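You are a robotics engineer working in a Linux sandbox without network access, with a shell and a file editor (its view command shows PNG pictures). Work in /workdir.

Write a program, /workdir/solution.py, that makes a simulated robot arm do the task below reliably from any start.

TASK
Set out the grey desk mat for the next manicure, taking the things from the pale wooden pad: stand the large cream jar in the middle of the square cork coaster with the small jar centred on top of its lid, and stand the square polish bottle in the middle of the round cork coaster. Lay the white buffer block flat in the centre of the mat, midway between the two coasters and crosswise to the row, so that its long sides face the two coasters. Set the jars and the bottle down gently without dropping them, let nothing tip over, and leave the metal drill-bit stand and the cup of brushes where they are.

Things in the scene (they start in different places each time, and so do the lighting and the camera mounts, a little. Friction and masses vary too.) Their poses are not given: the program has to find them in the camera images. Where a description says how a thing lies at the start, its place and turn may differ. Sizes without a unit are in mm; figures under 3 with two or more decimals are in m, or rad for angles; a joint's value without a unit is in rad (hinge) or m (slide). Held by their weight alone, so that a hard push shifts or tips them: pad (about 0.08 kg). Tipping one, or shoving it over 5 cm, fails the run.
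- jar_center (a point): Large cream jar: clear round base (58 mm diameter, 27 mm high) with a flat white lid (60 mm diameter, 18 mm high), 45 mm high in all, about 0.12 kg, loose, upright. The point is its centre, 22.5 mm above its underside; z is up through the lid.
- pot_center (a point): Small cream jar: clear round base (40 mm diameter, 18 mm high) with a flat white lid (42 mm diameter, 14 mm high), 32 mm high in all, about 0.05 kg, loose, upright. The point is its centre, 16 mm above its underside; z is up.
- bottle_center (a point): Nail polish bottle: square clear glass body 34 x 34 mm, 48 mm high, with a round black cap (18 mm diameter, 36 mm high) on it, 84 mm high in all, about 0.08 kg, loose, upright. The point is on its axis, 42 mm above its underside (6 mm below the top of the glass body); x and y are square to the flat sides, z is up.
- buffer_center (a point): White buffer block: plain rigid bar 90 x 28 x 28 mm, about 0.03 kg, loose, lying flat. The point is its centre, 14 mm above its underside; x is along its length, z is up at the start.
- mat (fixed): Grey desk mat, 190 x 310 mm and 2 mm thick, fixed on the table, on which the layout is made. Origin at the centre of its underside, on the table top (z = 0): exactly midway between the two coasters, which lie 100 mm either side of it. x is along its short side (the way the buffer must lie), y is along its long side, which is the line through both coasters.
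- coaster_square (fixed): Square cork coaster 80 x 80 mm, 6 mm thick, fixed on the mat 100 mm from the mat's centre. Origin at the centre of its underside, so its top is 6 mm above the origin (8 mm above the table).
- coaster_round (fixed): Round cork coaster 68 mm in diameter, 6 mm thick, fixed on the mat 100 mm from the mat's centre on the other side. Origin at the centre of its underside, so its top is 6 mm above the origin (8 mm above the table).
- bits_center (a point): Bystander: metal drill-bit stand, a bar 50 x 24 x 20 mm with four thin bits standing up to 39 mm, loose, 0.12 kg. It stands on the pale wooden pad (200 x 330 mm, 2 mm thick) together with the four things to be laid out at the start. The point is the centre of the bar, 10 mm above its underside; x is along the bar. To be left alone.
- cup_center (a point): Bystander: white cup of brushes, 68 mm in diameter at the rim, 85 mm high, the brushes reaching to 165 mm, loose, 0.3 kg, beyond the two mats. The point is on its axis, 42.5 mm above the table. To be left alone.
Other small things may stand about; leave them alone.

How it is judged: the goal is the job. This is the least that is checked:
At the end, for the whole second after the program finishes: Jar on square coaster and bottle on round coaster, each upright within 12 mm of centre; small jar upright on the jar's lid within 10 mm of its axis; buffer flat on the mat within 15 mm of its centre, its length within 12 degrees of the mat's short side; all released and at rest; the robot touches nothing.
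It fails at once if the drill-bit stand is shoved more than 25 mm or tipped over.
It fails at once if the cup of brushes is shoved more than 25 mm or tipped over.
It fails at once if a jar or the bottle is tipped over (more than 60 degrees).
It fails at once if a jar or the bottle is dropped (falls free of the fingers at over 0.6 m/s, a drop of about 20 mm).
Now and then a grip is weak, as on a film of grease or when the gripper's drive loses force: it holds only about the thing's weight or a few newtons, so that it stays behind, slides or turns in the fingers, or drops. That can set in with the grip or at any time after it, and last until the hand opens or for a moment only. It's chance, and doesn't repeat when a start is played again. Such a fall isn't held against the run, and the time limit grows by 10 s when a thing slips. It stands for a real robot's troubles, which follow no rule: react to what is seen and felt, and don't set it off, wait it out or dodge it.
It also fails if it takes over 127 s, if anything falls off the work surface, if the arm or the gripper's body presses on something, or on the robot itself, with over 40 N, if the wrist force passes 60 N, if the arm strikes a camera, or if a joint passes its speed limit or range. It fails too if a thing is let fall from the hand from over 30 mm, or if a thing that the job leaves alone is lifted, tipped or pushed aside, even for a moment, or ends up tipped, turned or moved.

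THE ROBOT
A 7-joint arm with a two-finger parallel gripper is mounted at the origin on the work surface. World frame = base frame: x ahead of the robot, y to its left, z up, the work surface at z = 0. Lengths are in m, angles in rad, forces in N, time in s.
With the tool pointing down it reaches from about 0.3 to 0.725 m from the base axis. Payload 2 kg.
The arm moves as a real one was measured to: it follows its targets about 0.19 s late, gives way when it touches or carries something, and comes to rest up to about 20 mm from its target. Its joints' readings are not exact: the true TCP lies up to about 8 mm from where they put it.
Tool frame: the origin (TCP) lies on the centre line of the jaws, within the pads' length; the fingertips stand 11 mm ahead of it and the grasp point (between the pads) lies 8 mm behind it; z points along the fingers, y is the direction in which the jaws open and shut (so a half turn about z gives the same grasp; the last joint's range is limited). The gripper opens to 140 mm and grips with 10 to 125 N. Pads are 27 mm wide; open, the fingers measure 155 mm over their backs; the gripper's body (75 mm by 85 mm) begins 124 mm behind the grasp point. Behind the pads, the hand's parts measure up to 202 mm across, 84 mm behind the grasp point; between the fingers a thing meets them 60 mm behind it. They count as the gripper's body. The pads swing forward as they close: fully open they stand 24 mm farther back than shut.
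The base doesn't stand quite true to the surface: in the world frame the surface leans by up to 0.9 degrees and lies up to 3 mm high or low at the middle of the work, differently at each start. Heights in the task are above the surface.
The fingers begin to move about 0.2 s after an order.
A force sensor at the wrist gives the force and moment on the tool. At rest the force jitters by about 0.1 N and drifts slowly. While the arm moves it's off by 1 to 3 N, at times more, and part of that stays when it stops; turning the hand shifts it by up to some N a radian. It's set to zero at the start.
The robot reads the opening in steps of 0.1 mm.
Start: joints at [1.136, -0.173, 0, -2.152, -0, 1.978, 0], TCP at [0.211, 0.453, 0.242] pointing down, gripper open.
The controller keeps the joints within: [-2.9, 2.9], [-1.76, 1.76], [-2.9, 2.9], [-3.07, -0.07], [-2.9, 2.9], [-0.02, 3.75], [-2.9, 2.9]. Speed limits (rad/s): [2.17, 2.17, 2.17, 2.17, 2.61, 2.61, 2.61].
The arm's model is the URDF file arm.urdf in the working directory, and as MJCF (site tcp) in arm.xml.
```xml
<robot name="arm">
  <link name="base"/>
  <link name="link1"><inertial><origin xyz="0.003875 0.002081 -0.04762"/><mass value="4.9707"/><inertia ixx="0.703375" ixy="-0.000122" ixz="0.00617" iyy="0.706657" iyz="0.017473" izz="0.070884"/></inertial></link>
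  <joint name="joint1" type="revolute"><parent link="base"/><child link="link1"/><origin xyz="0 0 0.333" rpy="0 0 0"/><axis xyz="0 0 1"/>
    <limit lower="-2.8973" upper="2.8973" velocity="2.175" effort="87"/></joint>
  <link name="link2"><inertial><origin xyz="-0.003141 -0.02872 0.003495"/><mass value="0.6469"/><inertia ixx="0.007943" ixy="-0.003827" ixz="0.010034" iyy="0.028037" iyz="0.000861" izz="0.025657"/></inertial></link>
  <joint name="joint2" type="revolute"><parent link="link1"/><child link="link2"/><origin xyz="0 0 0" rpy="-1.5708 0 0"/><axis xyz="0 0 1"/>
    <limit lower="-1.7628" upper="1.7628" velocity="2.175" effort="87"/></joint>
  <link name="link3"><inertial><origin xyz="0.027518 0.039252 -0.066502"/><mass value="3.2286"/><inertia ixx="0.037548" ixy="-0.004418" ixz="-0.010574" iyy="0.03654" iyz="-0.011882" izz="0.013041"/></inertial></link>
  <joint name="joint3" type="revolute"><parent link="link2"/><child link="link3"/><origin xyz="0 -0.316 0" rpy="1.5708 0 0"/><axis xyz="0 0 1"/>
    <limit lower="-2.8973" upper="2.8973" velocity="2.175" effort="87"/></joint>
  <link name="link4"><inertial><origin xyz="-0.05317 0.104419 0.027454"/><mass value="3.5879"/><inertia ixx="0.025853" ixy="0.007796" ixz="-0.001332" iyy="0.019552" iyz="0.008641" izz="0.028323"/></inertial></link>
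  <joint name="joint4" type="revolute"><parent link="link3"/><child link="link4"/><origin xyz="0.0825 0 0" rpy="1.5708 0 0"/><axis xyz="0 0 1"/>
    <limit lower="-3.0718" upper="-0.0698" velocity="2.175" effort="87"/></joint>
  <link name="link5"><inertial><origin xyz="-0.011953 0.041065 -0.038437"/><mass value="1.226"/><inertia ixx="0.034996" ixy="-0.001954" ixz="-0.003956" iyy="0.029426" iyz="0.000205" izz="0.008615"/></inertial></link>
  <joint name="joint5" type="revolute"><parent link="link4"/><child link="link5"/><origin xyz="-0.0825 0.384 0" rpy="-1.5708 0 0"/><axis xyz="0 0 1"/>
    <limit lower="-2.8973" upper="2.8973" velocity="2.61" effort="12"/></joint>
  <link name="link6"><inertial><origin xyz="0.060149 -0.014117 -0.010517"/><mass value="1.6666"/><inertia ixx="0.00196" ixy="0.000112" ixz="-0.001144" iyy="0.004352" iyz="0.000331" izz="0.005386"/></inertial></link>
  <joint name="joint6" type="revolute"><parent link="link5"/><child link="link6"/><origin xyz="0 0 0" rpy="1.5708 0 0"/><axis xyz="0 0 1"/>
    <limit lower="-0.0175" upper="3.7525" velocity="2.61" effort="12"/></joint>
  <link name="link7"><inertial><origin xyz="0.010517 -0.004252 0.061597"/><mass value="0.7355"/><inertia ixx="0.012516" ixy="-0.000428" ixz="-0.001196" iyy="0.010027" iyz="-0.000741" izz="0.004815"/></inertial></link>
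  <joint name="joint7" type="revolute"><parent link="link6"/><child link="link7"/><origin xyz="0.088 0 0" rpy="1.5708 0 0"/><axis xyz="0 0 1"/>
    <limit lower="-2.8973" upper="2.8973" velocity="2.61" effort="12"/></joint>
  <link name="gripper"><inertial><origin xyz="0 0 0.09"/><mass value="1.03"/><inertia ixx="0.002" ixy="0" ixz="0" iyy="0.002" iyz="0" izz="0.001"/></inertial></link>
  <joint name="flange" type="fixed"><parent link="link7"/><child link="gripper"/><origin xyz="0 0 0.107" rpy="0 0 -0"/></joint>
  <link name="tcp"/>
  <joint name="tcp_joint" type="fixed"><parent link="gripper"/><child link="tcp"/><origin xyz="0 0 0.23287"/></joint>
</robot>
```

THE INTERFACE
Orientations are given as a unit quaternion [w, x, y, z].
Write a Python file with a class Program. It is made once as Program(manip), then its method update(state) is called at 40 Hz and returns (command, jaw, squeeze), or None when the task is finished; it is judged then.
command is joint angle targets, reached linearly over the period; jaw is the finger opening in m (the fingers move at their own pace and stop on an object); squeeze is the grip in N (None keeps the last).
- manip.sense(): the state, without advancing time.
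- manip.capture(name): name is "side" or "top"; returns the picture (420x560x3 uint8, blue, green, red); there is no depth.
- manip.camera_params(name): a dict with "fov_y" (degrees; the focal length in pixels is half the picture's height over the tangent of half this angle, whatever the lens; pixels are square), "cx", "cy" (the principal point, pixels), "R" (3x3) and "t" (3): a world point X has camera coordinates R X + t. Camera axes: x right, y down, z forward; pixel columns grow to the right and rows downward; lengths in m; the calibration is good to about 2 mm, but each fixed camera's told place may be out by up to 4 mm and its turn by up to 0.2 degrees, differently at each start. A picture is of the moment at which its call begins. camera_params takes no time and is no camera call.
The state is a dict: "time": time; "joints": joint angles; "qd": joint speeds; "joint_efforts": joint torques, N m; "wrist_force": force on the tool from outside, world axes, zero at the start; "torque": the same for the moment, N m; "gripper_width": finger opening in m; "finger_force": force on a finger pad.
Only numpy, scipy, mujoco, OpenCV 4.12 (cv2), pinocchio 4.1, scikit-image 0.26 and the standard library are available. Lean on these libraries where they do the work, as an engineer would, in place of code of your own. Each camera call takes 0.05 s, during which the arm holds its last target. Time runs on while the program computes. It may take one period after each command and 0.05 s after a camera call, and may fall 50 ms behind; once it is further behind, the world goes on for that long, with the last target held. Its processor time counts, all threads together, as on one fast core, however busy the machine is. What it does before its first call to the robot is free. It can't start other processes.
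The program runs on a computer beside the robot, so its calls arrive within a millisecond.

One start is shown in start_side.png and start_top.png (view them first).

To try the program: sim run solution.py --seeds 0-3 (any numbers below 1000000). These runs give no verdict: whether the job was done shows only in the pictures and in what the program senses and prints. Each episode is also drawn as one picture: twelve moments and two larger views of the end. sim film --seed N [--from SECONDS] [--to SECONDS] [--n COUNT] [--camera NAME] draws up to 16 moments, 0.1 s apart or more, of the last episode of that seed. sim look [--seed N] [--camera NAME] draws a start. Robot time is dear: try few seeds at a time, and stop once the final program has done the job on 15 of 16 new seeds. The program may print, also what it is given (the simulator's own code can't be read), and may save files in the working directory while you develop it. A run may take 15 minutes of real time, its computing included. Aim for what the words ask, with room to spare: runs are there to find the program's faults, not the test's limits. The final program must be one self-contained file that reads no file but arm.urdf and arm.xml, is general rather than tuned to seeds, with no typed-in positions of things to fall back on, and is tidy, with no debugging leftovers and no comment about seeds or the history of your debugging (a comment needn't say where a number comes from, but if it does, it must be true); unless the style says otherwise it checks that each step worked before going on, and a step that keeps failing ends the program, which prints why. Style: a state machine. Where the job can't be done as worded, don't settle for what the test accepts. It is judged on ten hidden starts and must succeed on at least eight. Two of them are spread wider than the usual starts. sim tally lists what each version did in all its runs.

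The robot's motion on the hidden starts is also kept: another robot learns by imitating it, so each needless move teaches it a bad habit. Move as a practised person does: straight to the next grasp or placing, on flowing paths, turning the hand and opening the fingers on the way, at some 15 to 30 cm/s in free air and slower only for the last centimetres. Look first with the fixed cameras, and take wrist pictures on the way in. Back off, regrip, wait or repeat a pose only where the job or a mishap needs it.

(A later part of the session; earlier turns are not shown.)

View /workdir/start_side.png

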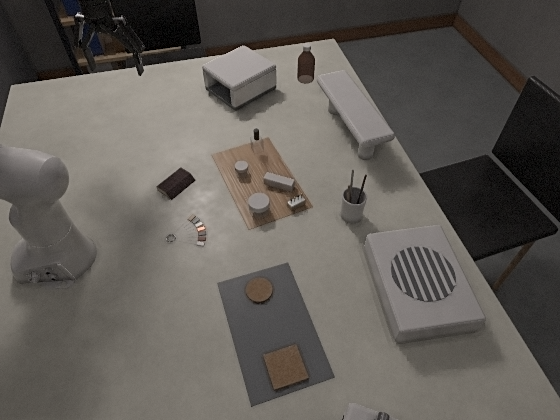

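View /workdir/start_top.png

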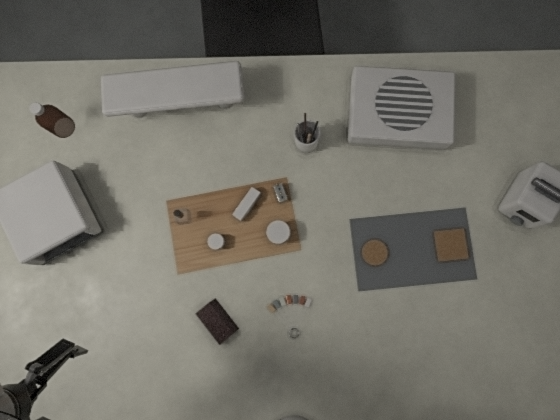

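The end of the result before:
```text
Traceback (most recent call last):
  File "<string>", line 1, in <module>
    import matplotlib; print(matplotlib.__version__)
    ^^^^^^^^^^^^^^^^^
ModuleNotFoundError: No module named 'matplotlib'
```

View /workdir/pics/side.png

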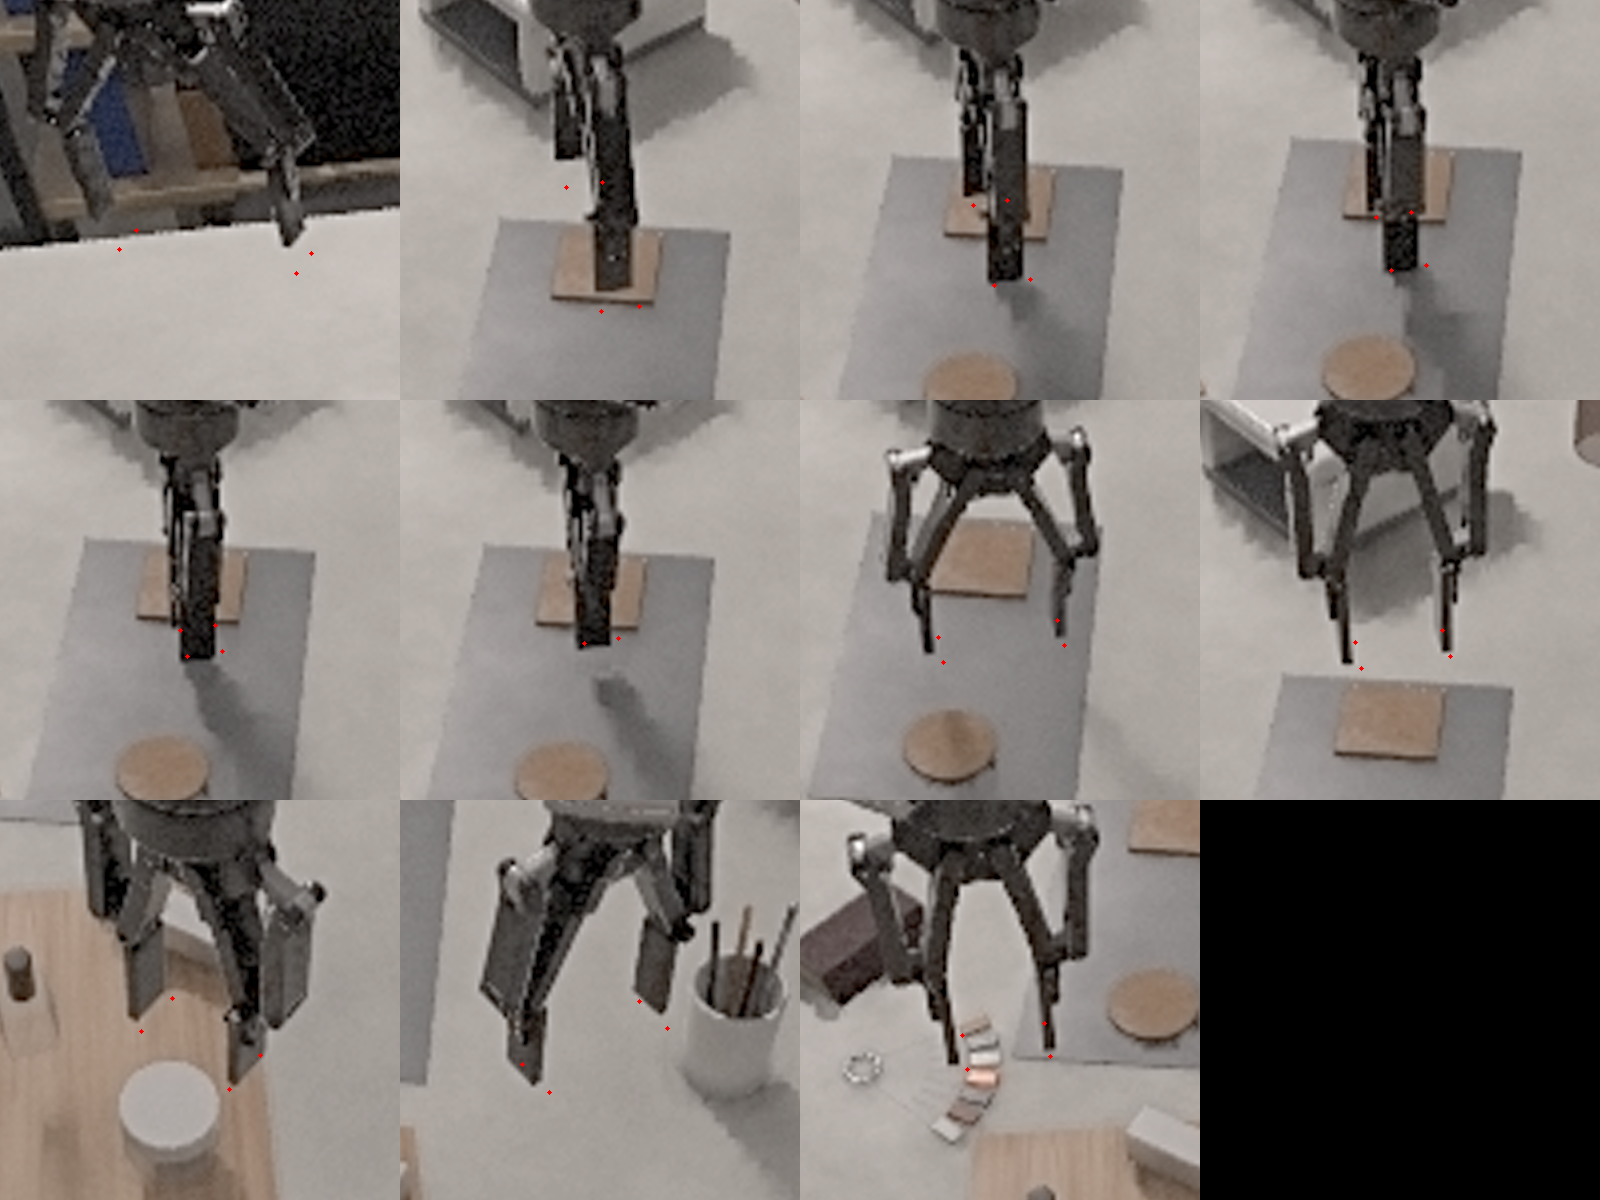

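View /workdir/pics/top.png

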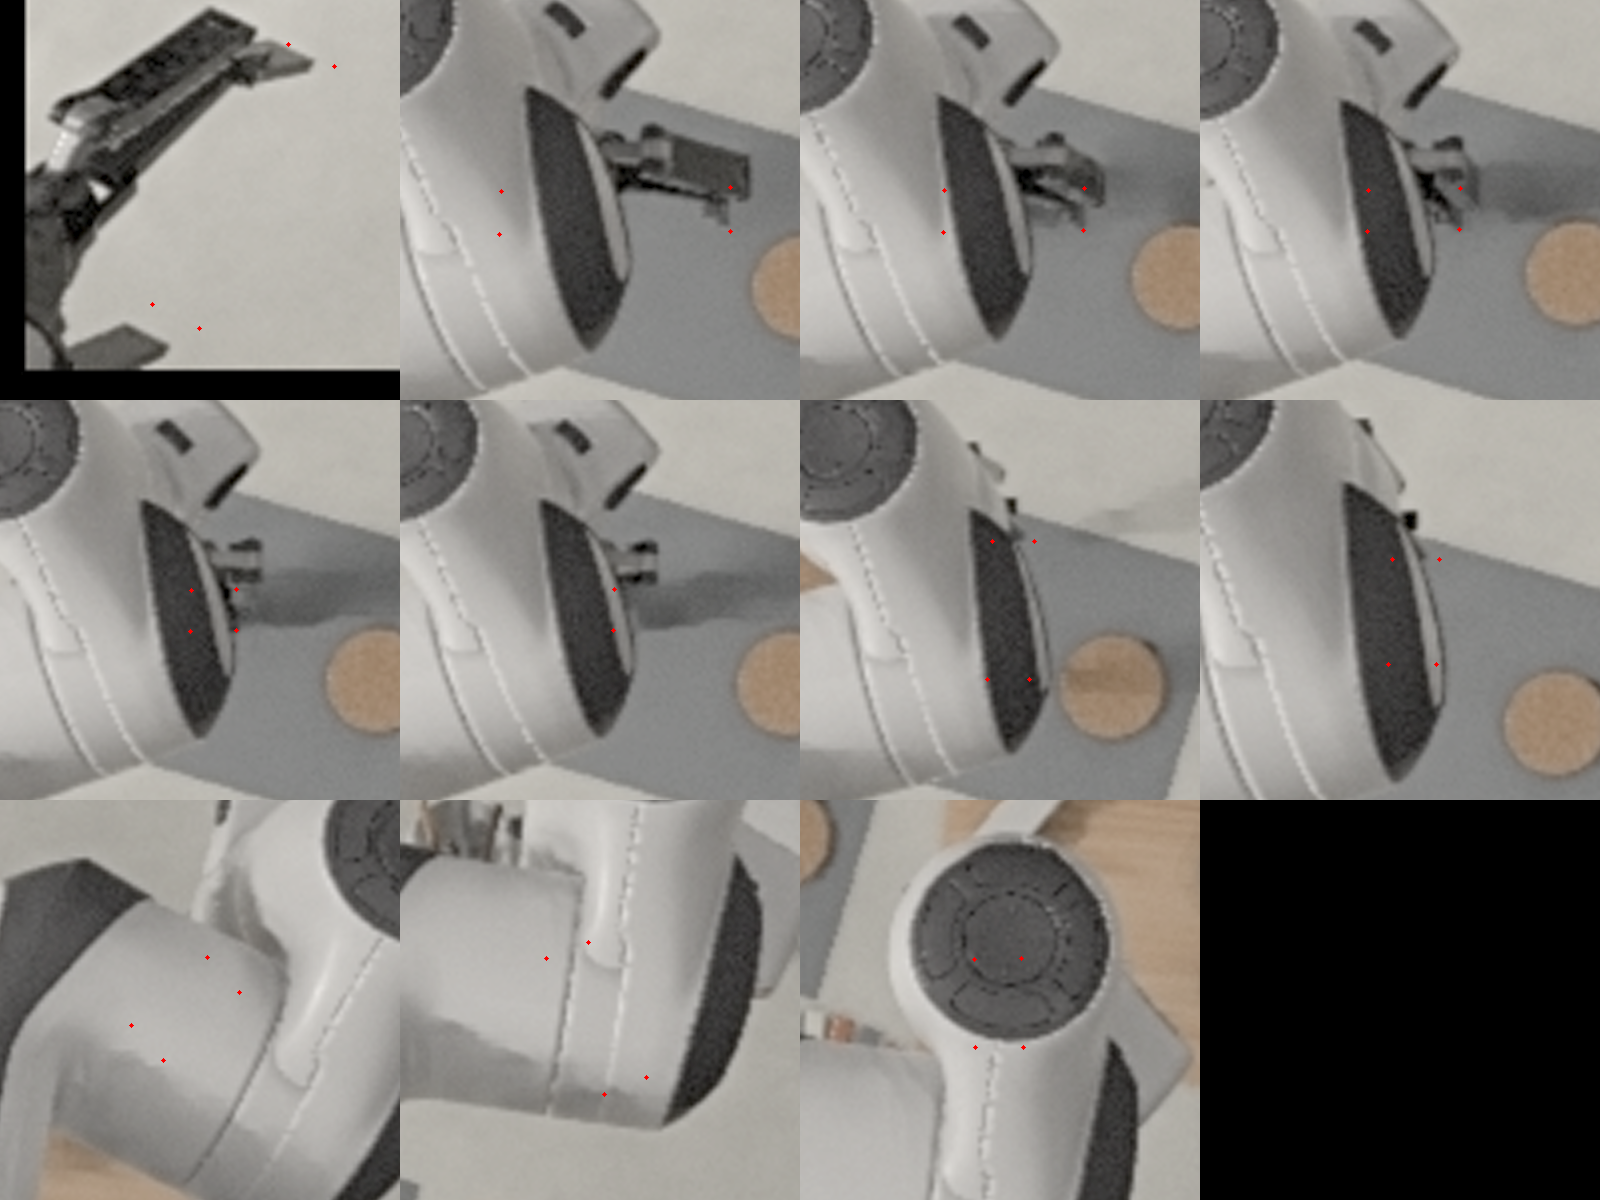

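```bash
cd /workdir; cat > dev/plot.py <<'E'
import numpy as np, cv2
COL=[(0,0,220),(0,150,0),(220,0,0),(0,150,220),(180,0,180),(150,150,0),(0,0,0)]
def plot(fn,t,panels,W=1600,H=220):
    ims=[]
    for name,Y in panels:
        Y=np.array(Y,float).reshape(len(t),-1); im=np.full((H,W,3),255,'uint8')
        lo,hi=np.nanmin(Y),np.nanmax(Y); hi+=1e-9
        X=60+(t-t[0])/(t[-1]-t[0])*(W-70); f=lambda y:H-15-(y-lo)/(hi-lo)*(H-30)
        for v in np.linspace(lo,hi,5): cv2.line(im,(60,int(f(v))),(W,int(f(v))),(225,)*3); cv2.putText(im,'%.3g'%v,(0,int(f(v))),0,.4,(0,0,0))
        if lo<0<hi: cv2.line(im,(60,int(f(0))),(W,int(f(0))),(150,)*3)
        for s in range(int(np.ceil(t[0])),int(t[-1])+1):
            x=int(np.interp(s,t,X)); cv2.line(im,(x,0),(x,H),(225,)*3); cv2.putText(im,str(s),(x,H-2),0,.35,(0,0,0))
        for k in range(Y.shape[1]): cv2.polylines(im,[(np.c_[X,f(np.nan_to_num(Y[:,k]))]*16).astype('int32')],False,COL[k%7],1,cv2.LINE_AA,4)
        cv2.putText(im,name,(70,12),0,.5,(0,0,0)); ims.append(im)
    cv2.imwrite(fn,np.vstack(ims))
E
cat > dev/a1.py <<'E'
import pickle,numpy as np,sys
sys.path.insert(0,'dev')
from kin import *; from plot import plot
np.set_printoptions(precision=3,suppress=True,linewidth=150)
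log,pics=pickle.load(open('data/exp1.pkl','rb'))
g=lambda k:np.array([s[k] for s,_ in log])
t=g('time');q=g('joints');qd=g('qd');c=np.array([r[0] for _,r in log]);tau=g('joint_efforts')
print(np.unique(np.round(np.diff(t),3),return_counts=True))
cd=np.array([np.interp(t-.19,t+.025,c[:,j]) for j in range(7)]).T
P=np.array([fk(x)[0] for x in q]);C=np.array([fk(x)[0] for x in cd])
G=[]
for x in q:
    D.qpos[:]=x;D.qvel[:]=0;mujoco.mj_forward(M,D);G.append(D.qfrc_bias.copy())
G=np.array(G)
plot('pics/p.png',t,[('qd',qd),('q-cd mrad',(q-cd)*1e3),('p-c mm',(P-C)*1e3),('tau-G',tau-G),('F',g('wrist_force')),('w',np.c_[g('gripper_width'),[r[1] for _,r in log]]),('ff',g('finger_force'))])
# per-joint regression: cmd(t-d)-q = a*qd + b*sign(qd)+ m*qdd + c
qdd=np.gradient(qd,t,axis=0)
for j in range(7):
  best=[]
  for d in np.arange(0,.2,.0125):
    e=np.interp(t-d,t+.025,c[:,j])-q[:,j]; m=abs(qd[:,j])>.02
    if m.sum()<10: continue
    A=np.c_[qd[:,j],np.sign(qd[:,j]),qdd[:,j],np.ones(len(t))][m]; x=np.linalg.lstsq(A,e[m],rcond=None)[0]
    best.append((np.std(A@x-e[m]),d,x))
  if best: print(j,min(best,key=lambda b:b[0]),best[0])
print(np.std(np.diff(q[-20:],axis=0),0)*1e3)
E
python dev/a1.py
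```

View /workdir/pics/p.png

```text
(array([0.025, 0.125]), array([941,  10]))
0 (np.float64(0.001542479376621426), np.float64(0.08750000000000001), array([ 0.093,  0.006,  0.005, -0.001])) (np.float64(0.002019462064661713), np.float64(0.0), array([ 0.174,  0.007,  0.017, -0.001]))
1 (np.float64(0.008957548028229106), np.float64(0.1625), array([ 0.08 ,  0.013,  0.003, -0.007])) (np.float64(0.010314816597867971), np.float64(0.0), array([ 0.225,  0.015,  0.027, -0.006]))
2 (np.float64(0.0014003620341817196), np.float64(0.0), array([-0.014,  0.001,  0.013,  0.007])) (np.float64(0.0014003620341817196), np.float64(0.0), array([-0.014,  0.001,  0.013,  0.007]))
3 (np.float64(0.010155904417967005), np.float64(0.1125), array([0.149, 0.012, 0.004, 0.004])) (np.float64(0.011433957986531212), np.float64(0.0), array([0.251, 0.014, 0.024, 0.004]))
5 (np.float64(0.009781057398882341), np.float64(0.1875), array([-0.013,  0.029, -0.001, -0.008])) (np.float64(0.010069984526968046), np.float64(0.0), array([ 0.152,  0.031,  0.017, -0.009]))
6 (np.float64(0.003811792922431402), np.float64(0.0125), array([ 0.177,  0.019,  0.011, -0.002])) (np.float64(0.003838758518861316), np.float64(0.0), array([ 0.189,  0.019,  0.013, -0.002]))
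[0.003 0.002 0.003 0.003 0.003 0.006 0.004]
```

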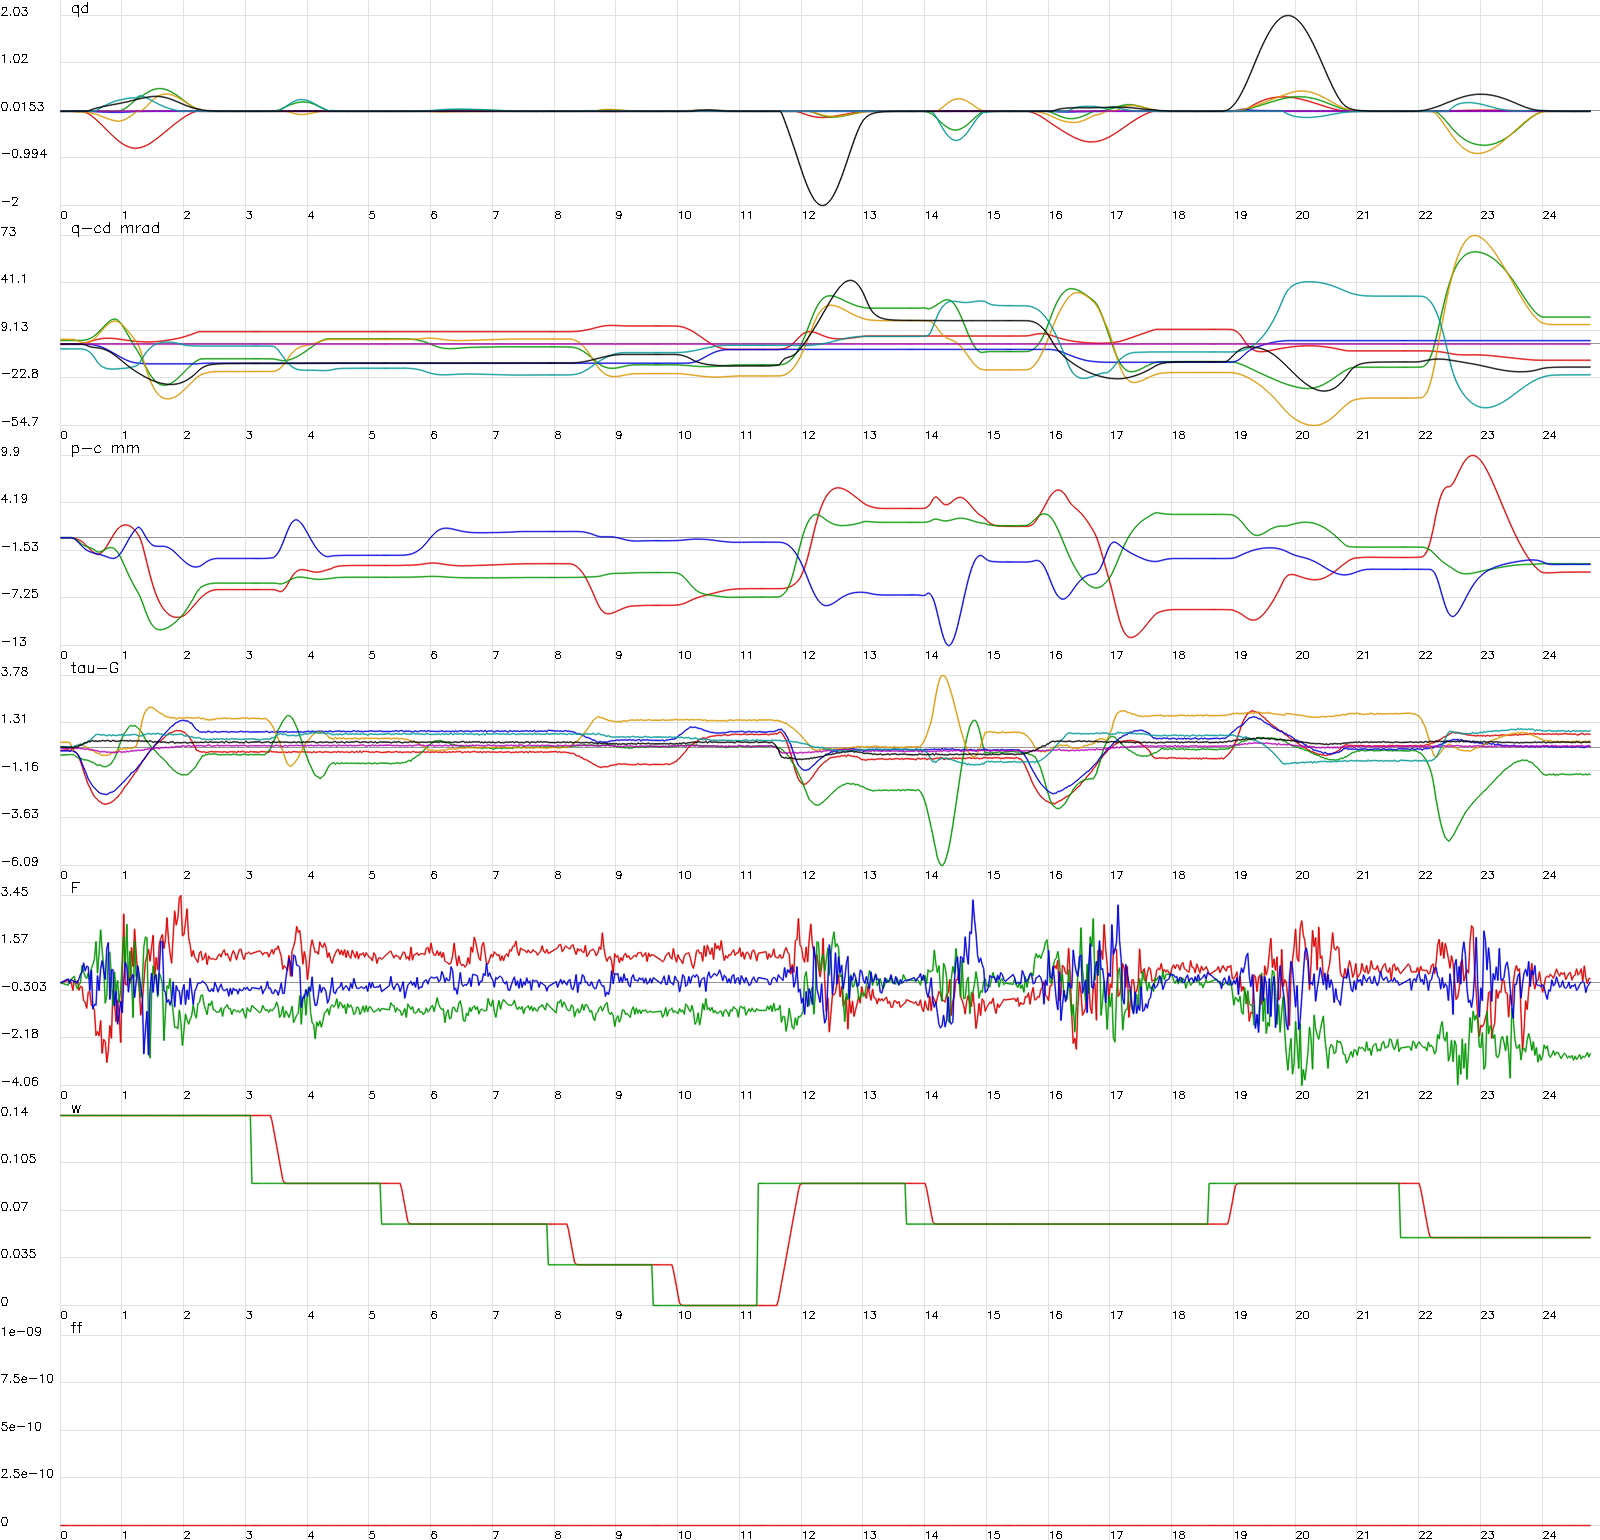

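```bash
cd /workdir; cat >> dev/a1.py <<'E'
Js=np.array([fk(x)[2] for x in q])
for d in np.arange(-.025,.13,.0125):
    e=np.array([np.interp(t-d,t+.025,c[:,j]) for j in range(7)]).T-q
    cols=[]
    for v in (e,-qd):
        for sl in (slice(0,3),slice(3,6)):
            cols.append(np.einsum('nij,nik,nk->nj',Js[:,sl],Js[:,sl],v).ravel())
        for j in range(7): cols.append((v*np.eye(7)[j]).ravel())
    for j in range(7): cols.append((np.ones_like(e)*np.eye(7)[j]).ravel())
    A=np.array(cols).T;b=(tau-G).ravel()
    x=np.linalg.lstsq(A,b,rcond=None)[0]
    print(round(d,3),np.std(A@x-b).round(3),x[:9],x[9:18].round(1),x[18:].round(2))
ID=[]
for a,b_,c_ in zip(q,qd,qdd):
    D.qpos[:]=a;D.qvel[:]=b_;mujoco.mj_forward(M,D);r=np.zeros(7);mujoco.mj_mulM(M,D,r,c_);ID.append(r+D.qfrc_bias)
fr=tau-np.array(ID)
for j in range(7):
    m=abs(qd[:,j])>.02
    if m.sum()<10: continue
    A=np.c_[np.sign(qd[:,j]),qd[:,j],qdd[:,j],np.ones(len(t))][m]; x=np.linalg.lstsq(A,fr[m,j],rcond=None)[0]
    print(j,x,np.std(A@x-fr[m,j]))
plot('pics/p.png',t,[('fr%d'%j,np.c_[fr[:,j],np.clip(qd[:,j]*10,-1,1)]) for j in range(7)])
E
python dev/a1.py
```

View /workdir/pics/p.png

```text
(array([0.025, 0.125]), array([941,  10]))
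0 (np.float64(0.001542479376621426), np.float64(0.08750000000000001), array([ 0.093,  0.006,  0.005, -0.001])) (np.float64(0.002019462064661713), np.float64(0.0), array([ 0.174,  0.007,  0.017, -0.001]))
1 (np.float64(0.008957548028229106), np.float64(0.1625), array([ 0.08 ,  0.013,  0.003, -0.007])) (np.float64(0.010314816597867971), np.float64(0.0), array([ 0.225,  0.015,  0.027, -0.006]))
2 (np.float64(0.0014003620341817196), np.float64(0.0), array([-0.014,  0.001,  0.013,  0.007])) (np.float64(0.0014003620341817196), np.float64(0.0), array([-0.014,  0.001,  0.013,  0.007]))
3 (np.float64(0.010155904417967005), np.float64(0.1125), array([0.149, 0.012, 0.004, 0.004])) (np.float64(0.011433957986531212), np.float64(0.0), array([0.251, 0.014, 0.024, 0.004]))
5 (np.float64(0.009781057398882341), np.float64(0.1875), array([-0.013,  0.029, -0.001, -0.008])) (np.float64(0.010069984526968046), np.float64(0.0), array([ 0.152,  0.031,  0.017, -0.009]))
6 (np.float64(0.003811792922431402), np.float64(0.0125), array([ 0.177,  0.019,  0.011, -0.002])) (np.float64(0.003838758518861316), np.float64(0.0), array([ 0.189,  0.019,  0.013, -0.002]))
[0.003 0.002 0.003 0.003 0.003 0.006 0.004]
-0.025 0.266 [ 133.715    0.473   41.727   41.577   47.724   11.959 3248.388   25.191    6.739] [ 18.3   0.1   9.1   8.9 -16.4   3.6  11.9   4.5   1.3] [-0.12 -0.3  -0.09  0.37  0.09  0.07  0.14]
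-0.012 0.253 [ 144.847    0.063   45.499   44.131   47.094   13.112 3084.898   26.408    8.352] [ 19.    0.    9.3   9.1 -16.8   3.9  12.4   4.6   1.5] [-0.12 -0.28 -0.1   0.33  0.09  0.05  0.13]
0.0 0.24 [ 157.748   -0.522   49.558   46.838   46.291   14.266 2846.639   27.703   10.416] [ 19.7  -0.1   9.5   9.4 -17.4   4.2  12.7   4.7   1.8] [-0.13 -0.26 -0.12  0.29  0.08  0.04  0.11]
0.013 0.229 [ 170.959   -1.241   53.281   49.497   45.392   15.333 2595.507   28.961   12.696] [ 20.2  -0.2   9.5   9.5 -18.2   4.5  12.9   4.7   2.2] [-0.13 -0.23 -0.13  0.24  0.07  0.02  0.1 ]
0.025 0.22 [ 185.808   -2.184   57.021   52.259   44.331   16.298 2250.513   30.299   15.377] [ 20.7  -0.4   9.5   9.6 -19.5   4.7  12.9   4.7   2.5] [-0.14 -0.21 -0.15  0.2   0.06  0.01  0.08]
0.038 0.215 [ 200.092   -3.211   60.085   54.873   43.259   17.091 1906.154   31.551   17.922] [ 20.7  -0.5   9.2   9.6 -21.    4.8  12.5   4.6   2.7] [-0.15 -0.18 -0.16  0.16  0.06 -0.01  0.07]
0.05 0.215 [ 215.155   -4.412   62.793   57.494   42.136   17.681 1467.903   32.837   20.385] [ 20.6  -0.7   8.8   9.6 -23.    4.9  11.6   4.5   2.9] [-0.17 -0.16 -0.18  0.12  0.05 -0.02  0.05]
0.062 0.221 [ 228.201   -5.52    64.566   59.816   41.171   18.064 1079.035   33.926   22.091] [ 19.8  -0.8   8.2   9.4 -25.2   4.9  10.4   4.3   2.9] [-0.18 -0.14 -0.19  0.08  0.04 -0.03  0.04]
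0.075 0.234 [240.513  -6.614  65.645  61.977  40.36   18.206 637.468  34.932  23.138] [ 18.7  -0.9   7.4   9.1 -27.9   4.8   8.6   4.1   2.7] [-0.2  -0.13 -0.21  0.05  0.03 -0.04  0.04]
0.088 0.25 [249.498  -7.415  65.823  63.663  39.841  18.185 321.351  35.631  23.355] [ 16.9  -0.9   6.6   8.7 -30.6   4.7   6.9   3.8   2.5] [-0.21 -0.11 -0.23  0.03  0.02 -0.05  0.04]
0.1 0.271 [256.388  -8.046  65.192  64.991  39.629  17.957   8.979  36.156  22.976] [ 14.8  -0.8   5.6   8.1 -33.5   4.5   5.    3.4   2.1] [-0.22 -0.11 -0.24  0.02  0.02 -0.05  0.04]
0.113 0.291 [ 259.882   -8.395   64.09    65.759   39.625   17.636 -148.777   36.406   22.327] [ 12.1  -0.8   4.7   7.5 -36.1   4.2   3.5   3.    1.8] [-0.23 -0.1  -0.25  0.02  0.01 -0.05  0.05]
0.125 0.314 [ 260.906   -8.6     62.348   66.059   39.909   17.154 -286.125   36.51    21.428] [  9.2  -0.7   3.7   6.7 -38.8   3.9   1.9   2.5   1.4] [-0.24 -0.11 -0.26  0.02  0.01 -0.05  0.06]
0 [ 0.749  0.368 -0.02  -0.147] 0.12264049940453994
1 [ 1.165  0.082  0.177 -1.098] 0.15113712511025443
2 [  1.117 -13.041  -0.115   0.01 ] 0.069146344594748
3 [ 0.78  -0.087 -0.002  0.927] 0.1111644371236762
5 [ 0.738 -0.046 -0.002  0.035] 0.044386484309477996
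6 [0.328 0.039 0.011 0.001] 0.019467515936662957
```

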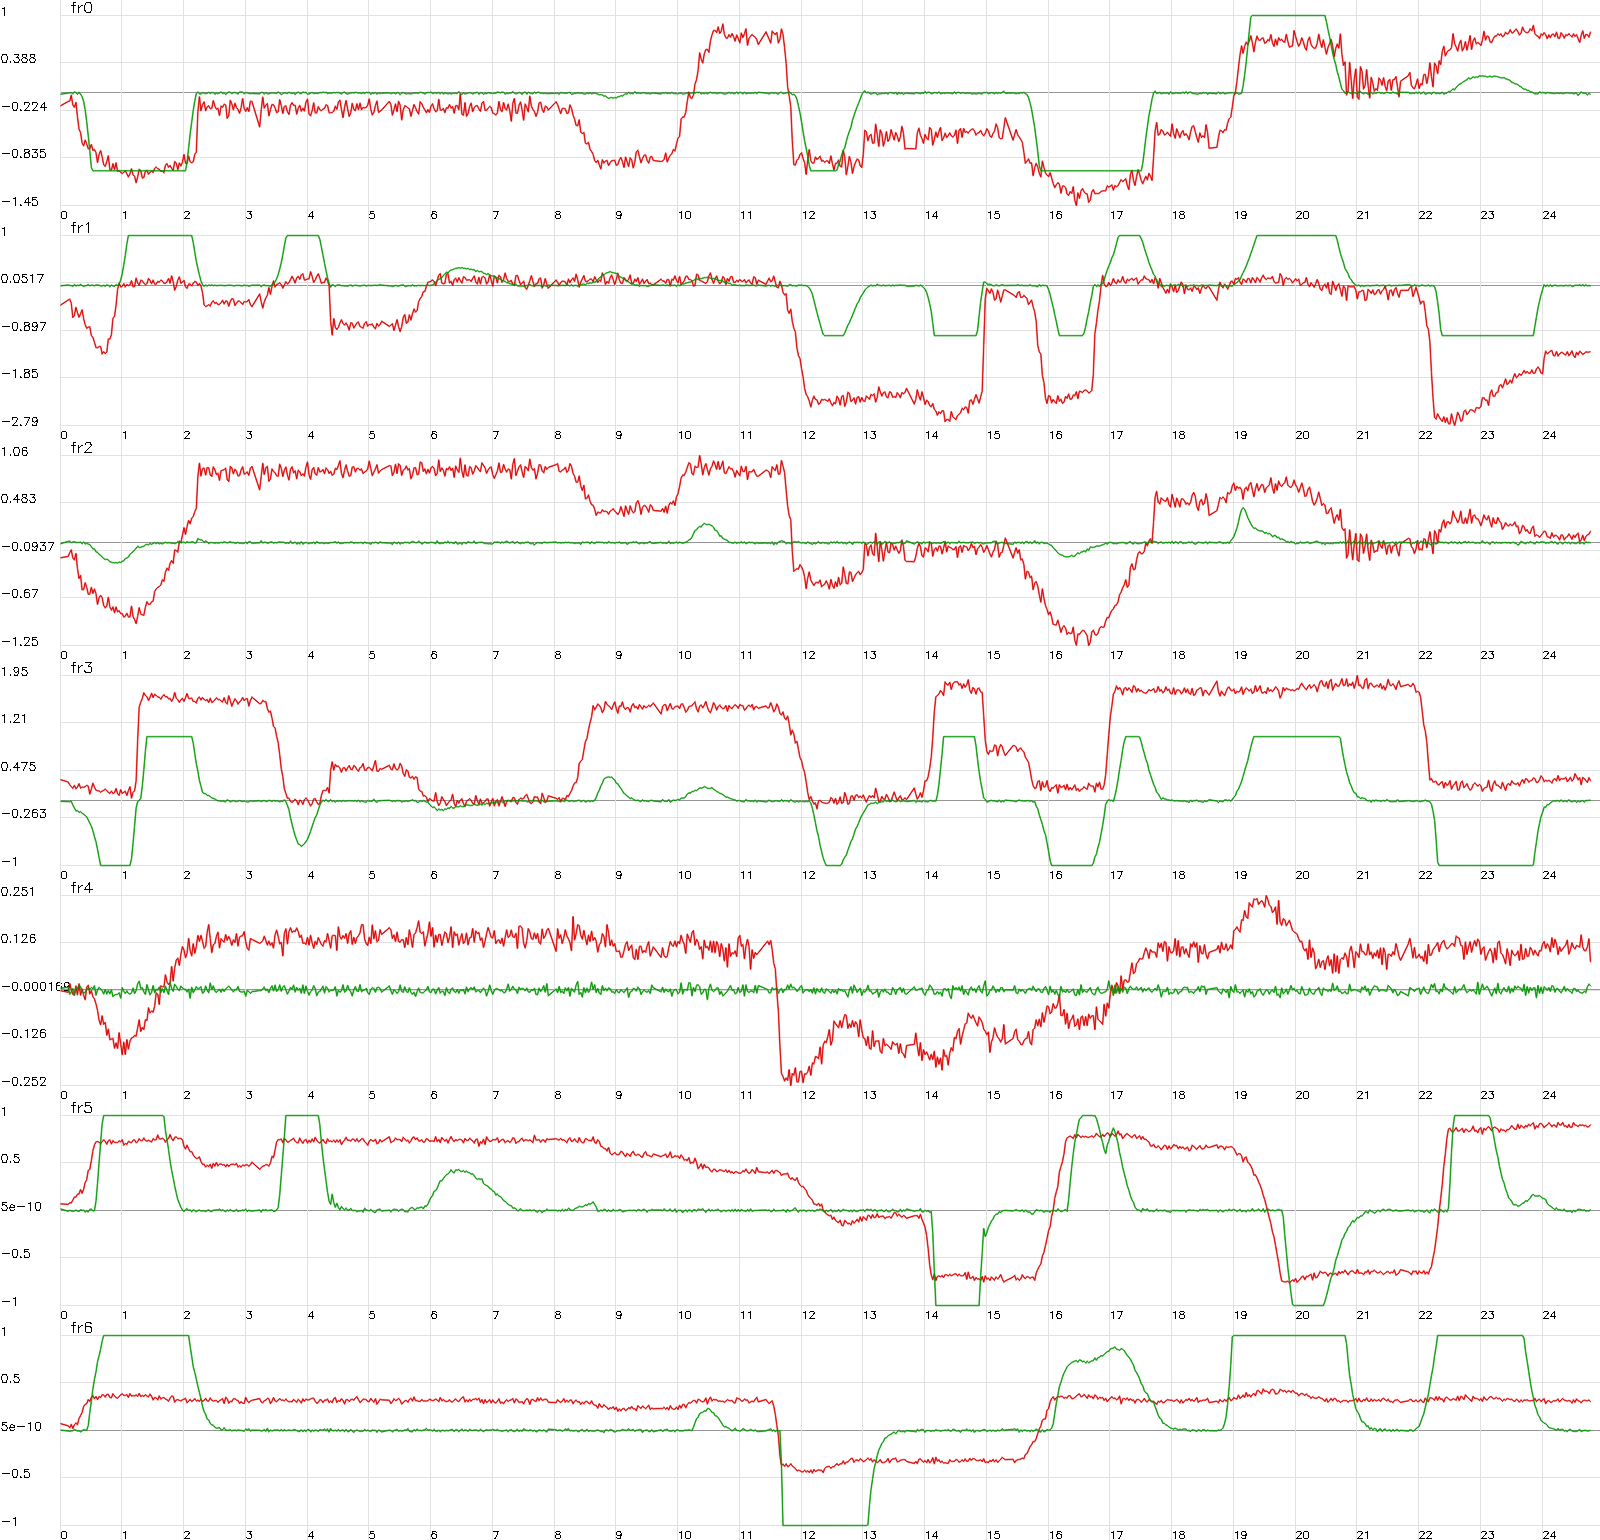

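```bash
cd /workdir; cat > dev/a2.py <<'E'
exec(open('dev/a1.py').read().split("plot('pics")[0])
tc=np.r_[t[1:],t[-1]+.025]
T=np.c_[tc-.025,tc].ravel(); CC=np.stack([np.vstack([c[:1],c[:-1]]),c],1).reshape(-1,7)
F=[fk(x) for x in q]
def Jat(off):
    o=[]
    for p,R,J in F:
        J=J.copy(); J[:3]+=np.cross(J[3:].T,-R[:,2]*off).T; o.append(J)
    return np.array(o)
for off in (0,.13,.23287,.3):
  Js=Jat(off)
  for d in np.arange(0,.13,.0125):
    e=np.array([np.interp(t-d,T,CC[:,j]) for j in range(7)]).T-q
    cols=[]
    for v in (e,-qd):
        for sl in (slice(0,3),slice(3,6)):
            cols.append(np.einsum('nij,nik,nk->nj',Js[:,sl],Js[:,sl],v).ravel())
        for j in range(7): cols.append((v*np.eye(7)[j]).ravel())
    cols.append(Js[:,2].ravel()); cols.append(G.ravel())
    for j in range(7): cols.append((np.ones_like(e)*np.eye(7)[j]).ravel())
    A=np.array(cols).T;b=(tau-G).ravel()
    x=np.linalg.lstsq(A,b,rcond=None)[0]
    if np.std(A@x-b)<.2 or d==.05: print(off,round(d,3),np.std(A@x-b).round(3),x[:9].round(0),x[9:18].round(1),x[18:].round(2))
E
python dev/a2.py
```

```text
(array([0.025, 0.125]), array([941,  10]))
0 0.05 0.204 [ 222.   -0.   62.   58.   44.   16. 2740.   32.   18.] [ 21.2  -0.    8.7   9.6 -22.1   4.4  11.1   4.4   2.5] [ 9.69 -0.08 -0.16  2.59 -0.16 -2.37  0.09 -0.69  0.05]
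0.13 0.0 0.184 [ 212.    4.   38.   38.   49.   15. 2311.   28.    7.] [27.2  0.8  7.9  8.1  0.5  4.5  3.6  4.5  1.2] [ 6.33 -0.07 -0.18  0.99 -0.1  -0.98  0.1  -0.31  0.12]
0.13 0.012 0.163 [ 233.    5.   41.   40.   49.   16. 2219.   29.    9.] [28.2  0.9  8.   8.2 -0.1  4.8  3.7  4.4  1.4] [ 6.13 -0.06 -0.19  1.06 -0.12 -1.04  0.09 -0.32  0.11]
0.13 0.025 0.143 [ 256.    6.   45.   41.   48.   17. 2115.   29.   10.] [29.2  0.9  8.   8.3 -1.   4.9  3.9  4.3  1.6] [ 5.92 -0.06 -0.2   1.15 -0.14 -1.12  0.08 -0.34  0.09]
0.13 0.038 0.126 [ 280.    7.   47.   43.   47.   18. 2015.   30.   12.] [29.7  1.   7.8  8.3 -2.2  5.   4.2  4.1  1.8] [ 5.71 -0.05 -0.21  1.24 -0.15 -1.2   0.07 -0.36  0.07]
0.13 0.05 0.116 [ 305.    8.   50.   45.   47.   19. 1845.   30.   13.] [30.   1.1  7.5  8.2 -3.9  5.1  4.8  3.9  1.8] [ 5.46 -0.05 -0.23  1.34 -0.18 -1.27  0.05 -0.38  0.06]
0.13 0.062 0.117 [ 329.    9.   52.   46.   46.   19. 1609.   31.   14.] [29.4  1.1  7.1  8.1 -5.9  5.   5.6  3.6  1.8] [ 5.16 -0.04 -0.24  1.42 -0.2  -1.33  0.04 -0.4   0.05]
0.13 0.075 0.131 [ 353.    9.   53.   48.   46.   19. 1212.   31.   14.] [28.4  1.1  6.5  8.  -8.7  4.9  6.4  3.4  1.6] [ 4.71 -0.04 -0.26  1.46 -0.23 -1.35  0.02 -0.4   0.05]
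0.13 0.088 0.153 [372.   9.  54.  49.  46.  19. 769.  31.  13.] [ 26.2   1.    5.9   7.8 -11.7   4.7   7.1   3.1   1.4] [ 4.23 -0.03 -0.27  1.47 -0.25 -1.34  0.01 -0.39  0.05]
0.13 0.1 0.182 [388.   9.  54.  51.  45.  18. 213.  32.  12.] [ 23.5   0.8   5.1   7.5 -15.5   4.5   7.6   2.7   1.1] [ 3.62 -0.02 -0.29  1.45 -0.27 -1.29 -0.01 -0.37  0.06]
0.23287 0.0 0.175 [234.   5.  33.  30.  52.  20. 753.  25.   6.] [29.9  1.   7.2  7.1  9.1  5.4 -5.5  3.6  1. ] [ 3.71 -0.05 -0.19  0.26 -0.1  -0.29  0.07 -0.08  0.12]
0.23287 0.012 0.15 [258.   7.  35.  31.  52.  21. 673.  25.   7.] [31.4  1.2  7.2  7.1  9.   5.6 -5.7  3.5  1.2] [ 3.23 -0.04 -0.21  0.26 -0.11 -0.29  0.06 -0.08  0.11]
0.23287 0.025 0.122 [288.   8.  38.  31.  52.  23. 639.  25.   8.] [33.   1.4  7.1  7.   8.6  5.8 -5.6  3.3  1.3] [ 2.73 -0.03 -0.22  0.28 -0.14 -0.3   0.05 -0.08  0.09]
0.23287 0.038 0.093 [319.  11.  39.  31.  51.  24. 634.  25.   9.] [34.1  1.7  6.9  7.   8.1  5.9 -5.2  3.1  1.4] [ 2.28 -0.03 -0.23  0.33 -0.16 -0.33  0.04 -0.09  0.08]
0.23287 0.05 0.062 [355.  13.  41.  31.  51.  25. 610.  25.  10.] [35.1  1.9  6.6  6.8  7.2  6.  -4.1  2.8  1.4] [ 1.78 -0.02 -0.25  0.37 -0.18 -0.36  0.02 -0.1   0.06]
0.23287 0.062 0.044 [389.  15.  42.  31.  51.  26. 484.  25.  10.] [35.1  2.   6.2  6.7  6.   5.9 -2.5  2.5  1.3] [ 1.24 -0.01 -0.27  0.4  -0.21 -0.38  0.01 -0.1   0.05]
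0.23287 0.075 0.055 [426.  17.  43.  30.  51.  26. 179.  24.   9.] [34.7  2.1  5.7  6.5  3.8  5.8 -0.3  2.2  1. ] [ 0.51 -0.   -0.29  0.38 -0.24 -0.34 -0.01 -0.09  0.05]
0.23287 0.088 0.086 [ 456.   18.   44.   31.   51.   26. -273.   24.    8.] [32.7  2.   5.1  6.4  1.   5.6  1.8  1.9  0.8] [-0.28  0.01 -0.31  0.31 -0.27 -0.26 -0.02 -0.07  0.06]
0.23287 0.1 0.126 [ 484.   19.   44.   31.   51.   25. -891.   25.    6.] [29.9  1.8  4.5  6.2 -3.   5.3  3.8  1.6  0.5] [-1.25  0.02 -0.34  0.19 -0.31 -0.13 -0.04 -0.02  0.07]
0.23287 0.112 0.162 [  502.    19.    44.    32.    51.    24. -1468.    25.     4.] [25.7  1.5  3.8  6.  -6.9  4.9  5.3  1.3  0.3] [-2.05  0.03 -0.35  0.09 -0.33 -0.01 -0.05  0.02  0.08]
0.3 0.0 0.192 [ 233.    5.   32.   25.   54.   24. -142.   21.    6.] [ 29.8   1.1   7.1   6.6   9.8   5.9 -11.6   2.8   1. ] [ 2.63 -0.03 -0.19  0.03 -0.09 -0.04  0.06  0.02  0.12]
0.3 0.012 0.17 [ 259.    7.   34.   25.   54.   25. -241.   22.    7.] [ 31.3   1.3   7.    6.5   9.8   6.2 -11.9   2.6   1.1] [ 1.97 -0.03 -0.19 -0.01 -0.11  0.01  0.05  0.03  0.11]
0.3 0.025 0.147 [ 290.    9.   36.   25.   54.   27. -269.   21.    8.] [ 33.1   1.5   6.9   6.4   9.6   6.4 -12.    2.4   1.2] [ 1.28 -0.02 -0.21 -0.03 -0.13  0.04  0.04  0.05  0.09]
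0.3 0.038 0.124 [ 322.   11.   37.   24.   54.   29. -256.   21.    9.] [ 34.3   1.8   6.6   6.3   9.4   6.6 -11.7   2.1   1.3] [ 0.63 -0.01 -0.22 -0.03 -0.16  0.05  0.03  0.05  0.08]
0.3 0.05 0.103 [ 360.   14.   39.   23.   55.   30. -229.   20.    9.] [ 35.6   2.    6.3   6.1   8.9   6.6 -10.6   1.8   1.3] [-0.09  0.   -0.24 -0.02 -0.18  0.06  0.01  0.06  0.06]
0.3 0.062 0.092 [ 398.   17.   39.   22.   55.   32. -301.   19.    9.] [35.8  2.2  5.9  5.9  8.   6.6 -9.   1.4  1.1] [-0.83  0.01 -0.26 -0.04 -0.21  0.09 -0.    0.07  0.06]
0.3 0.075 0.096 [ 438.   19.   40.   20.   55.   32. -530.   18.    8.] [35.6  2.3  5.3  5.7  6.2  6.5 -6.5  1.1  0.9] [-1.78  0.02 -0.28 -0.1  -0.24  0.17 -0.02  0.1   0.05]
0.3 0.088 0.116 [ 472.   21.   40.   19.   55.   33. -929.   18.    6.] [33.8  2.2  4.8  5.6  3.7  6.2 -4.   0.8  0.6] [-2.74  0.03 -0.31 -0.21 -0.28  0.29 -0.03  0.13  0.06]
0.3 0.1 0.147 [  503.    21.    39.    19.    55.    32. -1487.    17.     4.] [31.1  2.   4.1  5.5 -0.1  5.8 -1.4  0.6  0.3] [-3.9   0.05 -0.33 -0.37 -0.31  0.47 -0.04  0.19  0.07]
0.3 0.112 0.179 [  524.    22.    39.    18.    55.    32. -2036.    18.     2.] [26.9  1.7  3.5  5.4 -4.1  5.4  0.5  0.4  0.1] [-4.83  0.06 -0.35 -0.51 -0.34  0.62 -0.06  0.24  0.09]
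```

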